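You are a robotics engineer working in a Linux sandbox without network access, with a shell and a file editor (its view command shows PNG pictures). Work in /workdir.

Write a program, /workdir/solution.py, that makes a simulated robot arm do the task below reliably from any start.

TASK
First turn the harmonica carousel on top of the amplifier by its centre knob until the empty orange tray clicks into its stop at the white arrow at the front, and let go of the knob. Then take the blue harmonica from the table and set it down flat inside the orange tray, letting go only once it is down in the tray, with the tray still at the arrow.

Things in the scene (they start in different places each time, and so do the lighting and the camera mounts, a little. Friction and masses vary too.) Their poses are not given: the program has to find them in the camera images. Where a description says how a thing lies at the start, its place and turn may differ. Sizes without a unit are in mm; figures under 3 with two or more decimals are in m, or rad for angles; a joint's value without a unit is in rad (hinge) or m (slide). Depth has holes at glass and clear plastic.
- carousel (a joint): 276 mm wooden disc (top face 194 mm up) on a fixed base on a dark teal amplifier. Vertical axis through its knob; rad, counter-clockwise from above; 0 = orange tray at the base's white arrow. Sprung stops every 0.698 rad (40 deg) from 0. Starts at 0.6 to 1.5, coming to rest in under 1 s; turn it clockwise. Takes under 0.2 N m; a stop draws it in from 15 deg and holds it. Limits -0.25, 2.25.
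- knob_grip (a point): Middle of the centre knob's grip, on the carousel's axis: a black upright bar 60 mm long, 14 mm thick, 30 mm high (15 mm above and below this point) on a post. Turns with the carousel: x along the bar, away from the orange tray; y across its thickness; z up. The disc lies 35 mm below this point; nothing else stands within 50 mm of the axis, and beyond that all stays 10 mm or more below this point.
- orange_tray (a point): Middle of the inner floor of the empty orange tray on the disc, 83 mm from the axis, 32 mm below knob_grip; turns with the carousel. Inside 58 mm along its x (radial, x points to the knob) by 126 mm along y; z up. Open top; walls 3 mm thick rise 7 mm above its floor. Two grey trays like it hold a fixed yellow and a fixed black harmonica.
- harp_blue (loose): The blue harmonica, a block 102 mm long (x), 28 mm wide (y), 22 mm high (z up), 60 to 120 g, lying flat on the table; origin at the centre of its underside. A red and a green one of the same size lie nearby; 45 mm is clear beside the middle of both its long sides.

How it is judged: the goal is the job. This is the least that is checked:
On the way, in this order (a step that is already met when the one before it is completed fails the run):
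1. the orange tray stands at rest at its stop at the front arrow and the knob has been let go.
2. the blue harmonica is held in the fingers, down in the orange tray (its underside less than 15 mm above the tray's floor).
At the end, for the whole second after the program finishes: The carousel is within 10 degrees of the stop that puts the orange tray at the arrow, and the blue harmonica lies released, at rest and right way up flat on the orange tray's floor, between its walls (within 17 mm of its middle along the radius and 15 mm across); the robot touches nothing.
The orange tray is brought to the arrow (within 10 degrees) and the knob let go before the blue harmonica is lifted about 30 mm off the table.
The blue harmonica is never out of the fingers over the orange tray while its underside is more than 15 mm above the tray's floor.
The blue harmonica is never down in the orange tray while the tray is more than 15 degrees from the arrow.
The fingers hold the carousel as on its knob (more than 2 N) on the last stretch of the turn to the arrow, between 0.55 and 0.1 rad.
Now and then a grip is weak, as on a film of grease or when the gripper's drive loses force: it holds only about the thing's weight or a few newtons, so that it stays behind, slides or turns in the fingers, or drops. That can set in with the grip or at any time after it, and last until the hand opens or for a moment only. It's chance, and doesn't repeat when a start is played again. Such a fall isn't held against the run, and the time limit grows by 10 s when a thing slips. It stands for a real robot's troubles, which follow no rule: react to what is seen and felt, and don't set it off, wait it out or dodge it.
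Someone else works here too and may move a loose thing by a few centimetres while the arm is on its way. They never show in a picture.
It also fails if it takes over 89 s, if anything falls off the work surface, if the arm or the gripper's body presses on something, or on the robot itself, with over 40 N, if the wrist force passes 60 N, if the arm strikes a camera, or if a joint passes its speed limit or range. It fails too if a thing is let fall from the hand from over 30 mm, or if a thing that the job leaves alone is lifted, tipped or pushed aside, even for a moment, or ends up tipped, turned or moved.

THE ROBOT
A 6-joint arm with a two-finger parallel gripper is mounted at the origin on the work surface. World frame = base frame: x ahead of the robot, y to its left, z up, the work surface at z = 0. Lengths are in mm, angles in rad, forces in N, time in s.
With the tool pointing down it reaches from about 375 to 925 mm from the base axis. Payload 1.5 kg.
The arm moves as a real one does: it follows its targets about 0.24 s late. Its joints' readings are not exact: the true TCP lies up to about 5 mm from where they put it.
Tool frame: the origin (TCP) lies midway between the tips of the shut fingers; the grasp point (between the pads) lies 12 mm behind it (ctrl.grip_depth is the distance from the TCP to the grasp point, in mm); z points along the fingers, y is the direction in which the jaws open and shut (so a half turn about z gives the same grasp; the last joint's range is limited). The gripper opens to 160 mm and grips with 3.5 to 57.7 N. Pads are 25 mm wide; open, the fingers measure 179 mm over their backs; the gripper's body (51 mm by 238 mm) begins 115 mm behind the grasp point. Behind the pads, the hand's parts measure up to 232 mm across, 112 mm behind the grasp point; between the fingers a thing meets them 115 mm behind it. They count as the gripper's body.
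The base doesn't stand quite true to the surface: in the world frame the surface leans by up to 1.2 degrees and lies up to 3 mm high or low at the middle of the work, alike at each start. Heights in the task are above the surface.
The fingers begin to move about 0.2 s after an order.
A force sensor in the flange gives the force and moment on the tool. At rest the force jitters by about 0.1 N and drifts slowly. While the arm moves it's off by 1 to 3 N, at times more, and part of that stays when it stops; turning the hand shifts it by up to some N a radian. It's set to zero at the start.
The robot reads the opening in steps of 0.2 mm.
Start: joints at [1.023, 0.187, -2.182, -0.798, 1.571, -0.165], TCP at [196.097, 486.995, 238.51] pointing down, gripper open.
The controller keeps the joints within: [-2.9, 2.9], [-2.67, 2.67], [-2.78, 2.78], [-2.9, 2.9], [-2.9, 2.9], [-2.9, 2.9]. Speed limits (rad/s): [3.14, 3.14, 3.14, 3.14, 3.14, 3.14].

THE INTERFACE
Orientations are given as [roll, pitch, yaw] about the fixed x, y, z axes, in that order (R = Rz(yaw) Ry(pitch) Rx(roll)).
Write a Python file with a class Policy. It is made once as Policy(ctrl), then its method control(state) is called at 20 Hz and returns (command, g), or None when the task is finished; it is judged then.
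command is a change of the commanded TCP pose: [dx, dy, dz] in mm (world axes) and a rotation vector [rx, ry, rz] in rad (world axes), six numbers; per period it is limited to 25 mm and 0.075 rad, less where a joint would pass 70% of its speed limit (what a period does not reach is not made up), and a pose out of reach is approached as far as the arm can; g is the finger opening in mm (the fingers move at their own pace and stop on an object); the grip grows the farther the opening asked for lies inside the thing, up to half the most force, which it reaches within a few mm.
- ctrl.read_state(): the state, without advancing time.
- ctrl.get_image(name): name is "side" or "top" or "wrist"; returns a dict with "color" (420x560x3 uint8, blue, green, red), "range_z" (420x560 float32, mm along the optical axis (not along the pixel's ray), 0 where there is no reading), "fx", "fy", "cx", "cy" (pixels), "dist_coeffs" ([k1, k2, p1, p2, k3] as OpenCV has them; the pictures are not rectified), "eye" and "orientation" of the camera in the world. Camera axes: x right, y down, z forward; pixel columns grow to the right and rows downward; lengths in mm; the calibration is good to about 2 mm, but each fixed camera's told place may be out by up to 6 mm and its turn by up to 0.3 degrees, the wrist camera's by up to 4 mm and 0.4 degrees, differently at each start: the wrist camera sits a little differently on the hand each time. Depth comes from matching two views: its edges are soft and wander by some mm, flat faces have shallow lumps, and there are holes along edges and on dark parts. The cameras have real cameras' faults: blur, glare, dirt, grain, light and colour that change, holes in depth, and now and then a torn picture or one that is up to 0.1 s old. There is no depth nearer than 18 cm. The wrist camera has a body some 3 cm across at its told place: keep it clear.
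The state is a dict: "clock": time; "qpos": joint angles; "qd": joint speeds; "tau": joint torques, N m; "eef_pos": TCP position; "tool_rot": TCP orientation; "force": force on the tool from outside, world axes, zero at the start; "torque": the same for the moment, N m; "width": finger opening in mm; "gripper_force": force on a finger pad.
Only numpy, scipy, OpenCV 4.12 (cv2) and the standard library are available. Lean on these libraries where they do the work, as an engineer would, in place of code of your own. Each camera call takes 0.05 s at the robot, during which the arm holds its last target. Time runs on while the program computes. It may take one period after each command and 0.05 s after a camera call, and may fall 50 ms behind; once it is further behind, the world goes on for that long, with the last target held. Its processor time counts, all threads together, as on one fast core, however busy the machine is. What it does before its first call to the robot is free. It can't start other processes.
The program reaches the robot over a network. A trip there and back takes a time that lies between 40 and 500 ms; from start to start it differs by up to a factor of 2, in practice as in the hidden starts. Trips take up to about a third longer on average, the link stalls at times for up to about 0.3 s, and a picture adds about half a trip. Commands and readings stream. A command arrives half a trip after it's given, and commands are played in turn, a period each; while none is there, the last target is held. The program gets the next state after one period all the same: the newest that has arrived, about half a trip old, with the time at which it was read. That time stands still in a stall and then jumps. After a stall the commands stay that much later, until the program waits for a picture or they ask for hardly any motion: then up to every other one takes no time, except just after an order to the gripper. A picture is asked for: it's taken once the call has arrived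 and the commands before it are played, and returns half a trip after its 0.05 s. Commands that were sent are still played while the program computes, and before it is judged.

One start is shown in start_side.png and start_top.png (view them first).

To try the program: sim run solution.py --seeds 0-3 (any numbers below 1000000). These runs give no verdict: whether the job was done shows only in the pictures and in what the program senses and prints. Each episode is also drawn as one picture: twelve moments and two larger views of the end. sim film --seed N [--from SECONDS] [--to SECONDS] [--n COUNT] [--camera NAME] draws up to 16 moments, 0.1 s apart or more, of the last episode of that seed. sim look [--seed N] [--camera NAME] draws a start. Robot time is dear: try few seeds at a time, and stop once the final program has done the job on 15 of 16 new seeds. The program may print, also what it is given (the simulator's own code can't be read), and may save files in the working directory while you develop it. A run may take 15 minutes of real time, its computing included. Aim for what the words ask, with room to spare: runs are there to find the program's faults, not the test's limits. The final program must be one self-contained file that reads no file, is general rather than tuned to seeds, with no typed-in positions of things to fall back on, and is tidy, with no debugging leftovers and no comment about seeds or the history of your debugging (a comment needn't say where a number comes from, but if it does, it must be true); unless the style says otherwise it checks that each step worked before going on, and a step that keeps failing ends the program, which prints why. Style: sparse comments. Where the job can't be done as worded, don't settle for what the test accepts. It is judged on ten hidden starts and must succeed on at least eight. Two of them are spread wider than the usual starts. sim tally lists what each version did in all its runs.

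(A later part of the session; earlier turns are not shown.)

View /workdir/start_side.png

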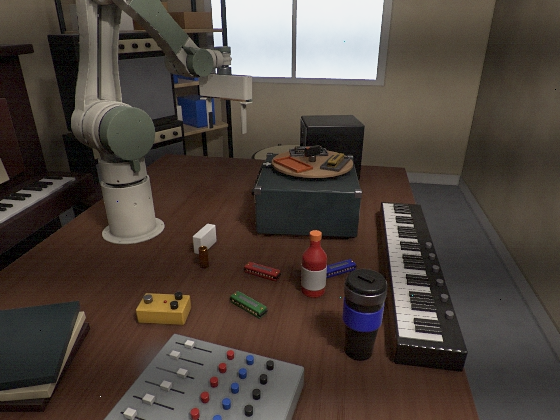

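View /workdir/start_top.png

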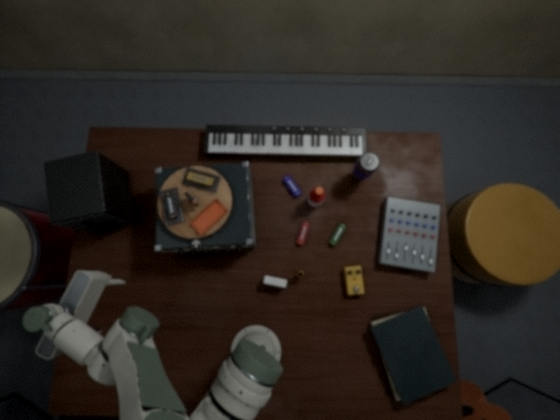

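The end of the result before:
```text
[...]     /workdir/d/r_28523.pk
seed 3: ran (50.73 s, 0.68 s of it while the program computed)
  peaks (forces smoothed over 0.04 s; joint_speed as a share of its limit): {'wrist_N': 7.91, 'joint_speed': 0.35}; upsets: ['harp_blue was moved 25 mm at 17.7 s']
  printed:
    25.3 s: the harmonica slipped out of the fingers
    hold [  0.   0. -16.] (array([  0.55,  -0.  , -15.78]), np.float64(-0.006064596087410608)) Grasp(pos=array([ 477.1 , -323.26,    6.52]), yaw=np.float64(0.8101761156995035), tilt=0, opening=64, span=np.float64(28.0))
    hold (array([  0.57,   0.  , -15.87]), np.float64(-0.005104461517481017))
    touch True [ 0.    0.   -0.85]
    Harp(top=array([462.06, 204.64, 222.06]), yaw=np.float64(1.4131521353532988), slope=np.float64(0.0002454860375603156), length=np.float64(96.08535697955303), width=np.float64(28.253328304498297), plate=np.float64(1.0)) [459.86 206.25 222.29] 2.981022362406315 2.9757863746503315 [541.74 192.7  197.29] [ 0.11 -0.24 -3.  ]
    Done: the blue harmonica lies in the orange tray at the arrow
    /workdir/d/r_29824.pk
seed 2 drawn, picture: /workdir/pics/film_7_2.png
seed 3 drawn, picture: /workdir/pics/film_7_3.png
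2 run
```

View /workdir/pics/film_7_3.png

```bash
cd /workdir; cat > plot.py <<'E'
import sys,pickle,numpy as np,cv2
np.set_printoptions(precision=1,suppress=True,linewidth=200)
L=pickle.load(open(sys.argv[1],'rb'))
t0,t1,k=float(sys.argv[2]),float(sys.argv[3]),int(sys.argv[4])
for s,p,y,t,g,m in [x for x in L['st'] if t0<=x[0]['clock']<=t1][::k]:
    print('%.2f'%s['clock'],p,'y%.2f t%.2f'%(y,t),'e',m-p,'F',s['force'],'Tz%.2f'%s['torque'][2],'g',round(g),round(s['width'],1),round(s['gripper_force'],1))
w=[(n,i,s) for n,i,s in L['ims'] if t0<=s['clock']<=t1][-12:]
ims=[cv2.putText(i['color'].copy(),'%s %.1f'%(n,s['clock']),(5,20),0,.7,(0,255,0),2) for n,i,s in w]
while len(ims)%3 or not ims: ims.append(np.zeros((420,560,3),np.uint8))
cv2.imwrite('m.png',np.vstack([np.hstack(ims[i:i+3]) for i in range(0,len(ims),3)]))
E
python3 plot.py d/r_29824.pk 6 14 4; python3 plot.py d/r_29824.pk 23 26 2;  python3 plot.py d/r_29824.pk 42 49 2; python3 plot.py d/r_29824.pk 0 60 10000
```

View /workdir/m.png

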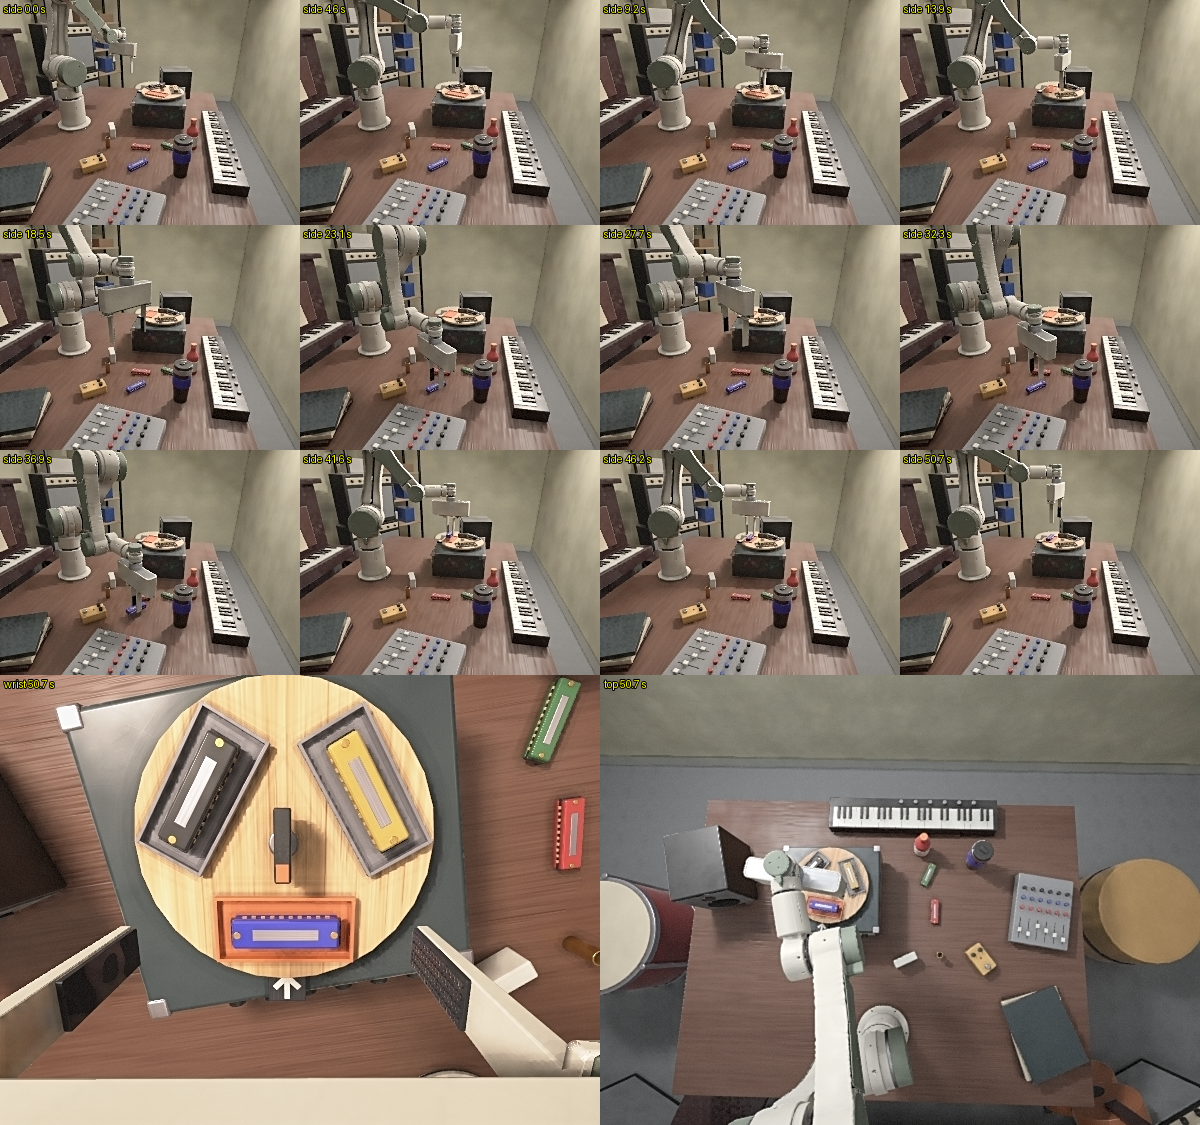

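```text
6.03 [531.6 193.2 276.4] y0.98 t-0.01 e [-16.8   0.9  26.2] F [-0.5 -0.8 -0.4] Tz-0.01 g 50 50.1 0.0
6.22 [537.7 192.9 267.3] y1.13 t-0.01 e [-14.7   0.7  22.6] F [-0.7 -0.6 -0.4] Tz-0.01 g 50 49.9 0.0
6.42 [541.3 192.7 262. ] y1.22 t-0.01 e [-11.3   0.3  15.2] F [ 0.2 -0.8 -0.7] Tz-0.00 g 50 49.9 0.0
6.62 [541.7 192.7 261.3] y1.23 t-0.01 e [-5.4  0.   6.5] F [-0.1  0.5 -0.3] Tz0.00 g 50 49.9 0.0
6.83 [541.7 192.7 261.3] y1.23 t-0.01 e [-1.7 -0.2  0.7] F [-0.5 -0.4 -1. ] Tz0.00 g 50 49.9 0.0
7.03 [541.7 192.7 260.5] y1.23 t-0.01 e [-0.3 -0.1  0.7] F [-0.7 -0.5 -0.6] Tz-0.00 g 50 49.9 0.0
7.22 [541.7 192.7 255.3] y1.23 t-0.01 e [-0.   0.   6.1] F [-0.  -0.1 -0.3] Tz-0.00 g 50 49.9 0.0
7.42 [541.7 192.7 246.8] y1.23 t-0.01 e [ 0.9  0.2 14.4] F [-0.5 -0.2 -0. ] Tz0.00 g 50 49.9 0.0
7.62 [541.7 192.7 237.3] y1.23 t-0.01 e [ 0.1 -0.  19.3] F [-0.3 -0.3 -0.4] Tz0.00 g 50 49.9 0.0
7.83 [541.7 192.7 228.8] y1.23 t-0.01 e [ 0.3  0.  21.7] F [-0.3 -0.4  0.1] Tz-0.00 g 50 49.9 0.0
8.03 [541.7 192.7 223.5] y1.23 t-0.01 e [ 0.1 -0.  17.8] F [-0.3 -0.   0.7] Tz0.00 g 50 49.9 0.0
8.22 [541.7 192.7 222.8] y1.23 t-0.01 e [ 0.  -0.   9.8] F [-0.3 -0.1 -0.6] Tz0.00 g 50 49.9 0.0
8.43 [541.7 192.7 222.8] y1.23 t-0.01 e [-0.  -0.   3.2] F [ 0.  -0.7 -0.2] Tz-0.01 g 50 49.9 0.0
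8.62 [541.7 192.7 222.8] y1.23 t-0.01 e [0.1 0.  0.7] F [-0.   0.2 -0.7] Tz0.00 g 0 49.9 0.0
8.82 [541.7 192.7 222.8] y1.23 t-0.01 e [0.2 0.  0.4] F [ 0.1  0.1 -0.8] Tz0.00 g 0 49.9 0.0
9.03 [541.7 192.7 222.8] y1.23 t-0.01 e [0.1 0.  0.2] F [-0.2  0.1 -0.6] Tz0.00 g 0 46.8 0.0
9.22 [541.7 192.7 222.8] y1.23 t-0.01 e [ 0.3 -0.1  0.1] F [-4.2 -0.9  5.4] Tz0.01 g 0 14.0 28.9
9.43 [541.7 192.7 222.8] y1.23 t-0.01 e [ 0.3 -0.1  0.1] F [ 0.6  0.3 -1.2] Tz0.01 g 0 14.0 28.9
9.62 [541.7 192.7 222.8] y1.19 t-0.01 e [ 0.3 -0.1  0.1] F [ 1.3  0.6 -1.7] Tz0.01 g 0 14.0 28.9
9.82 [541.7 192.7 222.8] y1.13 t-0.01 e [ 0.3 -0.1  0.1] F [ 1.7  0.3 -1.8] Tz0.02 g 0 14.0 28.9
10.03 [541.7 192.7 222.8] y1.04 t-0.01 e [ 0.3 -0.1  0.1] F [ 2.7  0.6 -1.7] Tz0.06 g 0 14.0 28.9
10.22 [541.7 192.7 222.8] y0.93 t-0.01 e [ 0.3 -0.1  0.1] F [ 3.7  0.5 -1.5] Tz0.08 g 0 14.0 28.9
10.43 [541.7 192.7 222.8] y0.81 t-0.01 e [ 0.3 -0.1  0.1] F [ 2.6  0.7 -1.8] Tz0.13 g 0 14.0 28.9
10.62 [541.7 192.7 222.8] y0.67 t-0.01 e [ 0.4 -0.1  0.1] F [ 2.7  0.8 -1.9] Tz0.09 g 0 14.0 28.9
10.82 [541.7 192.7 222.8] y0.53 t-0.01 e [ 0.4 -0.2  0.1] F [ 2.7  2.3 -1.5] Tz-0.01 g 0 14.0 28.9
11.03 [541.7 192.7 222.8] y0.39 t-0.01 e [ 0.4 -0.2  0.1] F [ 4.1  1.7 -2.7] Tz-0.05 g 0 14.0 28.9
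11.22 [541.7 192.7 222.8] y0.26 t-0.01 e [ 0.4 -0.2  0.1] F [ 4.7  2.  -3.4] Tz0.02 g 0 14.0 28.9
11.43 [541.7 192.7 222.8] y0.14 t-0.01 e [ 0.4 -0.2  0.1] F [ 4.8  1.5 -3.7] Tz0.10 g 0 14.0 28.9
11.62 [541.7 192.7 222.8] y0.03 t-0.01 e [ 0.4 -0.3  0.1] F [ 4.8  1.6 -3.6] Tz0.11 g 0 14.0 28.9
11.82 [541.7 192.7 222.8] y-0.06 t-0.01 e [ 0.4 -0.3  0.1] F [ 5.1  0.9 -3.6] Tz0.02 g 0 14.0 28.9
12.03 [541.7 192.7 222.8] y-0.13 t-0.01 e [ 0.4 -0.3  0.1] F [ 5.1  0.7 -3.2] Tz-0.05 g 0 14.0 28.9
12.22 [541.7 192.7 222.8] y-0.16 t-0.01 e [ 0.4 -0.3  0.1] F [ 5.1  0.8 -2.6] Tz-0.05 g 0 14.0 28.9
12.42 [541.7 192.7 222.8] y-0.17 t-0.01 e [ 0.4 -0.3  0.1] F [ 6.   0.7 -2.8] Tz-0.01 g 0 14.0 28.9
12.62 [541.7 192.7 222.8] y-0.17 t-0.01 e [ 0.4 -0.4  0.1] F [ 6.2  0.8 -3. ] Tz0.01 g 0 14.0 28.9
12.82 [541.7 192.7 222.8] y-0.17 t-0.01 e [ 0.4 -0.4  0.1] F [ 5.8  0.6 -2.6] Tz0.03 g 50 14.0 28.9
13.03 [541.7 192.7 222.8] y-0.17 t-0.01 e [ 0.4 -0.4  0.1] F [ 5.7  0.6 -2.9] Tz0.02 g 50 14.0 28.9
13.22 [541.7 192.7 222.8] y-0.17 t-0.01 e [-0.6 -0.6 -0.6] F [ 0.1 -1.4  0.3] Tz-0.01 g 50 43.6 0.0
13.43 [541.7 192.7 222.8] y-0.17 t-0.01 e [-0.4 -0.2 -0.3] F [-0.2 -1.4 -0.4] Tz-0.02 g 50 49.9 0.0
13.62 [541.7 192.7 231.1] y-0.17 t-0.01 e [-0.2 -0.1 -8.5] F [ 0.3 -1.6 -0.6] Tz-0.01 g 50 49.9 0.0
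13.82 [541.7 192.7 253. ] y-0.17 t-0.01 e [ -0.1  -0.  -30.3] F [ 0.1 -1.9 -0.6] Tz-0.01 g 50 49.9 0.0
23.04 [ 475.9 -321.8   12.9] y0.81 t0.00 e [ 0.  -0.1 19.3] F [ 0.7 -0.5 -0.2] Tz-0.01 g 64 64.1 0.0
23.13 [ 475.9 -321.8    9.5] y0.81 t0.00 e [-0.  -0.  18.4] F [-0.1 -0.4 -0.3] Tz0.00 g 64 64.1 0.0
23.24 [ 475.9 -321.8    7.3] y0.81 t0.00 e [-0.  -0.  15.5] F [ 0.3  0.  -0.4] Tz-0.01 g 64 64.1 0.0
23.34 [ 475.9 -321.8    6.5] y0.81 t0.00 e [-0.   0.  11.7] F [ 0.7 -1.1 -0.2] Tz-0.01 g 64 64.1 0.0
23.44 [ 475.9 -321.8    6.5] y0.81 t0.00 e [-0.   0.   7.6] F [ 0.5 -0.3 -0.5] Tz-0.01 g 64 64.1 0.0
23.54 [ 475.9 -321.8    6.5] y0.81 t0.00 e [-0.   0.   4.3] F [ 0.3 -0.4 -0.7] Tz-0.00 g 64 64.1 0.0
23.64 [ 475.9 -321.8    6.5] y0.81 t0.00 e [-0.1  0.1  2. ] F [ 0.4 -0.  -0.5] Tz-0.01 g 64 64.1 0.0
23.74 [ 475.9 -321.8    6.5] y0.81 t0.00 e [0.  0.  0.9] F [-0.   0.1 -0.3] Tz-0.00 g 64 64.1 0.0
23.84 [ 475.9 -321.8    6.5] y0.81 t0.00 e [ 0.1 -0.1  0.6] F [-0.2  0.   0.1] Tz-0.00 g 14 64.1 0.0
23.94 [ 475.9 -321.8    6.5] y0.81 t0.00 e [ 0.2 -0.1  0.4] F [ 0.2 -0.   0.2] Tz-0.00 g 14 64.1 0.0
24.03 [ 475.9 -321.8    6.5] y0.81 t0.00 e [ 0.1 -0.1  0.3] F [-0.1 -0.3 -0.1] Tz0.01 g 14 64.1 0.0
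24.14 [ 475.9 -321.8    6.5] y0.81 t0.00 e [ 0.1 -0.1  0.2] F [ 0.1 -0.3 -0.2] Tz0.00 g 14 63.6 0.0
24.24 [ 475.9 -321.8    6.5] y0.81 t0.00 e [ 0.1 -0.   0.1] F [-0.1  0.   0.2] Tz-0.00 g 14 49.9 0.0
24.34 [ 475.9 -321.8    6.5] y0.81 t0.00 e [ 0.1 -0.   0.1] F [ 0.1 -0.1 -0.4] Tz0.00 g 14 30.4 0.0
24.44 [ 475.9 -321.8    6.5] y0.81 t0.00 e [ 0.1 -0.   0.1] F [-0.3  0.1  0.4] Tz-0.01 g 14 28.0 28.9
24.54 [ 475.9 -321.8    7.3] y0.81 t0.00 e [ 0.1 -0.  -0.8] F [-0.2 -0.2  0.2] Tz-0.00 g 14 28.0 28.8
24.64 [ 475.9 -321.8   12.8] y0.81 t0.00 e [ 0.1 -0.  -6.3] F [-0.3 -0.3  0.4] Tz-0.01 g 14 28.0 2.6
24.74 [ 475.9 -321.8   20.2] y0.81 t0.00 e [  0.1  -0.  -13.6] F [-0.2 -0.4  0.2] Tz-0.00 g 14 28.0 2.1
24.84 [ 475.9 -321.8   25.6] y0.81 t0.00 e [  0.1  -0.  -19.1] F [-0.  -0.1 -0.1] Tz-0.01 g 14 28.0 2.1
24.94 [ 475.9 -321.8   26.5] y0.81 t0.00 e [ -0.1   0.  -18.9] F [ 0.1 -0.2 -1.2] Tz-0.00 g 14 28.0 2.1
25.04 [ 475.9 -321.8   26.5] y0.81 t0.00 e [  0.1  -0.  -14.1] F [ 0.2  0.7 -0.7] Tz-0.00 g 14 28.0 2.1
25.14 [ 475.9 -321.8   26.5] y0.81 t0.00 e [ 0.5 -0.4 -7.5] F [-0.  -0.5 -0.5] Tz-0.01 g 14 28.0 2.1
25.24 [ 475.9 -321.8   26.5] y0.81 t0.00 e [ 0.9 -0.7 -2.5] F [-0.   0.5  0. ] Tz0.00 g 14 25.5 0.5
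25.88 [ 475.9 -321.8   31.2] y0.81 t0.00 e [-0.   0.  -4.8] F [ 0.  -0.5 -0.7] Tz-0.00 g 160 14.0 0.0
25.98 [ 475.9 -321.8   44.3] y0.81 t0.00 e [  0.    0.  -17.9] F [ 0.3 -0.8 -0.9] Tz0.01 g 160 14.0 0.0
42.01 [459.8 205.8 219.8] y1.41 t-0.01 e [0.3 0.7 8.4] F [-0.4  0.1 -1. ] Tz0.01 g 14 28.0 28.8
42.11 [459.8 205.8 218.1] y1.41 t-0.01 e [0.2 1.  8.2] F [-0.2 -0.1 -1.3] Tz-0.00 g 14 28.0 28.8
42.21 [459.8 205.8 215.9] y1.41 t-0.01 e [-0.5  0.8  7.1] F [-0.8 -0.2 -1.7] Tz0.00 g 14 28.0 28.8
42.30 [459.8 205.8 213.4] y1.41 t-0.01 e [-0.6  0.4  7.6] F [-0.1  0.2 -1.6] Tz-0.01 g 14 28.0 28.8
42.40 [459.8 205.8 211.2] y1.41 t-0.01 e [-0.   0.3  9. ] F [-0.4  1.1 -1.1] Tz-0.00 g 14 28.0 28.8
42.51 [459.8 205.8 209.6] y1.41 t-0.01 e [0.2 0.2 9. ] F [-0.  -0.4 -1.4] Tz0.00 g 14 28.0 28.8
42.61 [459.8 205.8 208.9] y1.41 t-0.01 e [0.1 0.1 7.5] F [-0.3 -0.1 -1.1] Tz-0.00 g 14 28.0 28.8
42.70 [459.8 205.8 208.9] y1.41 t-0.01 e [0.  0.  5.3] F [-0.5 -0.  -0.7] Tz0.00 g 14 28.0 28.8
42.81 [459.8 205.8 208.9] y1.41 t-0.01 e [-0.  -0.   2.9] F [ 0.1 -0.2 -1.5] Tz-0.00 g 14 28.0 28.8
42.91 [459.8 205.8 208.9] y1.41 t-0.01 e [-0.1 -0.   1.3] F [-0.5 -0.3 -1.7] Tz-0.00 g 14 28.0 28.8
43.01 [459.8 205.8 208.8] y1.41 t-0.01 e [-0.  -0.   0.7] F [-0.7  0.1 -1.7] Tz-0.00 g 14 28.0 28.8
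43.11 [459.8 205.8 208.5] y1.41 t-0.01 e [0.1 0.  0.8] F [-0.2 -0.5 -1.6] Tz0.00 g 14 28.0 28.8
43.20 [459.8 205.8 208.2] y1.41 t-0.01 e [0.1 0.  1. ] F [-0.1  0.  -1.3] Tz0.00 g 14 28.0 28.8
43.31 [459.8 205.8 207.9] y1.41 t-0.01 e [0.1 0.  1.2] F [-0.6  0.  -1. ] Tz0.00 g 14 28.0 28.8
43.41 [459.8 205.8 207.6] y1.41 t-0.01 e [0.1 0.  1.3] F [-0.4 -0.6 -1.3] Tz0.00 g 14 28.0 28.8
43.51 [459.8 205.8 207.3] y1.41 t-0.01 e [0.1 0.  1.3] F [-0.4 -0.4 -1. ] Tz0.00 g 14 28.0 28.8
43.61 [459.8 205.8 207. ] y1.41 t-0.01 e [0.  0.  1.3] F [-0.4 -0.2 -1.1] Tz0.00 g 14 28.0 28.8
43.70 [459.8 205.8 206.7] y1.41 t-0.01 e [0.  0.  1.3] F [-0.5 -0.2 -1.3] Tz0.01 g 14 28.0 28.8
43.81 [459.8 205.8 206.4] y1.41 t-0.01 e [0.  0.  1.3] F [-0.6 -0.  -0.7] Tz0.00 g 14 28.0 28.8
43.91 [459.8 205.8 206.1] y1.41 t-0.01 e [0.  0.  1.3] F [-0.6  0.2 -1.3] Tz0.02 g 14 28.0 28.8
44.00 [459.8 205.8 205.8] y1.41 t-0.01 e [0.  0.  1.3] F [-0.5  0.  -0.9] Tz0.01 g 14 28.0 28.8
44.11 [459.8 205.8 205.5] y1.41 t-0.01 e [0.  0.  1.3] F [-0.1  0.1 -1.4] Tz0.00 g 14 28.0 28.8
44.21 [459.8 205.8 205.2] y1.41 t-0.01 e [0.  0.  1.3] F [-0.6 -0.  -1.2] Tz0.01 g 14 28.0 28.8
44.31 [459.8 205.8 204.9] y1.41 t-0.01 e [ 0.1 -0.   1.3] F [-0.3  0.  -1.4] Tz0.01 g 14 28.0 28.8
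44.41 [459.8 205.8 204.6] y1.41 t-0.01 e [ 0.1 -0.   1.3] F [-1.   0.3 -0.7] Tz-0.01 g 14 28.0 28.8
44.50 [459.8 205.8 204.3] y1.41 t-0.01 e [ 0.3 -0.   1.6] F [-0.8 -0.3  0.2] Tz-0.02 g 14 28.0 28.8
44.61 [459.8 205.8 204.8] y1.41 t-0.01 e [ 0.6 -0.1  0.9] F [-1.6 -0.2  2. ] Tz-0.03 g 14 28.0 28.8
44.71 [459.8 205.8 205.6] y1.41 t-0.01 e [ 0.8 -0.   0.2] F [-1.6 -0.6  3.8] Tz-0.04 g 35 28.0 28.8
44.81 [459.8 205.8 205.6] y1.41 t-0.01 e [1.  0.1 0.1] F [-2.1 -0.3  6.5] Tz-0.07 g 35 28.0 28.8
44.91 [459.8 205.8 205.6] y1.41 t-0.01 e [1.2 0.2 0.1] F [-2.5 -0.2  6.5] Tz-0.04 g 35 28.0 28.8
45.01 [459.8 205.8 205.6] y1.41 t-0.01 e [1.2 0.2 0.1] F [-1.9  0.   6.1] Tz-0.04 g 35 28.0 28.8
45.11 [459.8 205.8 205.6] y1.41 t-0.01 e [-0.1  0.1 -0.9] F [-0.1 -0.5 -1.3] Tz0.01 g 35 32.1 0.0
45.21 [459.8 205.8 205.6] y1.41 t-0.01 e [-0.3  0.  -0.9] F [ 0.6 -0.1 -0.3] Tz0.01 g 35 34.7 0.0
45.31 [459.8 205.8 205.6] y1.41 t-0.01 e [-0.6  0.  -0.8] F [-0.1 -0.1 -0.8] Tz-0.01 g 35 34.9 0.0
45.41 [459.8 205.8 206.6] y1.41 t-0.01 e [-0.4  0.1 -1.5] F [-0.1  0.2 -0.4] Tz0.00 g 35 34.9 0.0
45.50 [459.8 205.8 213.5] y1.41 t-0.01 e [-0.4 -0.1 -8.3] F [-0.5  0.3 -0.2] Tz0.00 g 35 34.9 0.0
45.61 [459.8 205.8 222.6] y1.41 t-0.01 e [ -0.3  -0.1 -17.4] F [-0.6  0.1 -0.6] Tz0.01 g 35 34.9 0.0
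45.71 [459.8 205.8 229.5] y1.41 t-0.01 e [ -0.3  -0.1 -24. ] F [-0.2  0.4 -0.7] Tz0.00 g 35 34.9 0.0
45.80 [459.8 205.8 231.6] y1.41 t-0.01 e [ -0.8  -0.3 -24.7] F [ 0.1  0.1 -1.2] Tz-0.01 g 160 34.9 0.0
45.91 [459.8 205.8 238.5] y1.41 t-0.01 e [ -0.4  -0.3 -25.4] F [-0.8 -0.1 -0.9] Tz0.01 g 160 34.9 0.0
46.01 [459.8 205.8 248.9] y1.41 t-0.01 e [  0.6  -0.1 -27.6] F [-0.3 -0.1 -0.1] Tz0.00 g 160 34.9 0.0
46.11 [459.8 205.8 259.4] y1.41 t-0.01 e [  1.1  -0.1 -31.8] F [-0.5  0.2 -0.6] Tz-0.01 g 160 34.9 0.0
46.21 [459.8 205.8 266.3] y1.41 t-0.01 e [ -0.1  -0.5 -35.2] F [-0.1  0.1 -1.1] Tz-0.00 g 160 40.5 0.0
46.31 [459.8 205.8 267.4] y1.40 t-0.01 e [ -0.6  -0.6 -30. ] F [-0.3  0.  -1.5] Tz-0.00 g 160 58.6 0.0
46.40 [460.2 205.7 268.2] y1.38 t-0.01 e [ -0.5  -0.3 -22.1] F [-0.2 -0.1 -0.7] Tz-0.00 g 160 76.9 0.0
46.51 [461.  205.6 269.7] y1.35 t-0.00 e [ -0.7  -0.  -13.3] F [-0.6 -0.3 -0.6] Tz0.00 g 160 98.8 0.0
46.60 [462.1 205.4 271.9] y1.30 t-0.00 e [-1.5  0.3 -9.1] F [ 0.2 -0.1 -0.2] Tz-0.00 g 160 117.4 0.0
46.71 [463.5 205.2 274.6] y1.23 t-0.00 e [-3.4  0.4 -9.1] F [-0.3 -0.3 -0.5] Tz-0.00 g 160 139.5 0.0
46.81 [465.1 205.  277.9] y1.15 t-0.00 e [ -5.3   0.5 -11.1] F [-0.2 -0.2 -0.4] Tz0.00 g 160 156.4 0.0
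46.91 [466.9 204.7 281.5] y1.06 t-0.00 e [ -6.4   0.9 -12.9] F [-0.1  0.2 -1. ] Tz0.01 g 160 159.5 0.0
47.01 [468.9 204.4 285.5] y0.97 t-0.00 e [ -7.6   1.3 -14.8] F [-0.5  0.1 -0.7] Tz0.01 g 160 160.0 0.0
47.11 [471.1 204.1 289.7] y0.86 t-0.00 e [ -8.7   1.8 -16.4] F [-0.4 -0.4 -1.4] Tz0.01 g 160 160.0 0.0
47.21 [473.3 203.8 294.1] y0.76 t-0.00 e [ -9.4   2.  -17.8] F [ 0.2 -0.4 -0.8] Tz-0.00 g 160 160.0 0.0
47.31 [475.5 203.4 298.7] y0.65 t-0.00 e [-10.    2.1 -18.8] F [-1.  -0.4 -0.9] Tz0.00 g 160 160.0 0.0
47.41 [477.8 203.1 303.2] y0.54 t-0.00 e [-10.3   2.2 -19.6] F [ 0.3  0.5 -0.8] Tz-0.01 g 160 160.0 0.0
47.51 [480.1 202.8 307.7] y0.43 t-0.00 e [-10.5   2.2 -19.9] F [ 0.3 -0.  -0.6] Tz0.00 g 160 160.0 0.0
47.60 [482.2 202.5 312. ] y0.33 t-0.00 e [-10.7   2.2 -20.3] F [-0.3 -0.8 -1.1] Tz-0.00 g 160 160.0 0.0
47.71 [484.3 202.2 316.1] y0.23 t-0.00 e [-10.4   2.2 -19.7] F [0.4 0.3 0.1] Tz-0.01 g 160 160.0 0.0
47.81 [486.2 201.9 319.9] y0.13 t-0.00 e [-10.1   2.1 -19.1] F [ 0.1 -0.7 -0.9] Tz-0.01 g 160 160.0 0.0
47.91 [488.  201.6 323.4] y0.05 t-0.00 e [ -9.6   2.1 -18.1] F [ 0.5 -0.6 -0.6] Tz-0.01 g 160 160.0 0.0
48.01 [489.5 201.4 326.4] y-0.02 t-0.00 e [ -8.9   2.  -16.8] F [-0.2 -1.  -1.2] Tz-0.02 g 160 160.0 0.0
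48.11 [490.7 201.2 328.8] y-0.08 t-0.00 e [ -8.1   1.8 -15.2] F [-0.3 -1.3 -0.2] Tz-0.01 g 160 160.0 0.0
48.21 [491.6 201.1 330.7] y-0.13 t-0.00 e [ -7.1   1.7 -13.2] F [ 1.3 -0.8 -0.4] Tz-0.01 g 160 160.0 0.0
48.31 [492.2 201.  331.9] y-0.16 t-0.00 e [ -5.9   1.5 -10.9] F [ 0.2 -0.9 -0.7] Tz-0.01 g 160 160.0 0.0
48.40 [492.4 201.  332.3] y-0.17 t0.00 e [-4.7  1.3 -8.5] F [ 0.3 -0.8 -0.6] Tz-0.01 g 160 160.0 0.0
48.51 [492.4 201.  332.3] y-0.17 t0.00 e [-3.3  1.1 -5.7] F [-0.3 -1.2 -0.7] Tz-0.02 g 160 160.0 0.0
48.61 [492.4 201.  332.3] y-0.17 t0.00 e [-2.3  1.  -3.7] F [-0.  -1.2 -0.7] Tz-0.02 g 160 160.0 0.0
48.71 [492.4 201.  332.3] y-0.17 t0.00 e [-1.6  0.9 -2.4] F [-0.5 -1.3 -0.3] Tz-0.02 g 160 160.0 0.0
48.81 [492.4 201.  332.3] y-0.17 t0.00 e [-1.1  0.6 -1.4] F [ 0.  -1.3 -0.5] Tz-0.01 g 160 160.0 0.0
48.91 [492.4 201.  332.3] y-0.17 t0.00 e [-0.6  0.4 -0.8] F [ 0.2 -1.4 -0.6] Tz-0.01 g 160 160.0 0.0
0.59 [196.4 479.1 248.1] y1.19 t0.01 e [ 0.   0.  -0.9] F [-0.3 -0.  -0.1] Tz0.00 g 160 160.0 0.0
```

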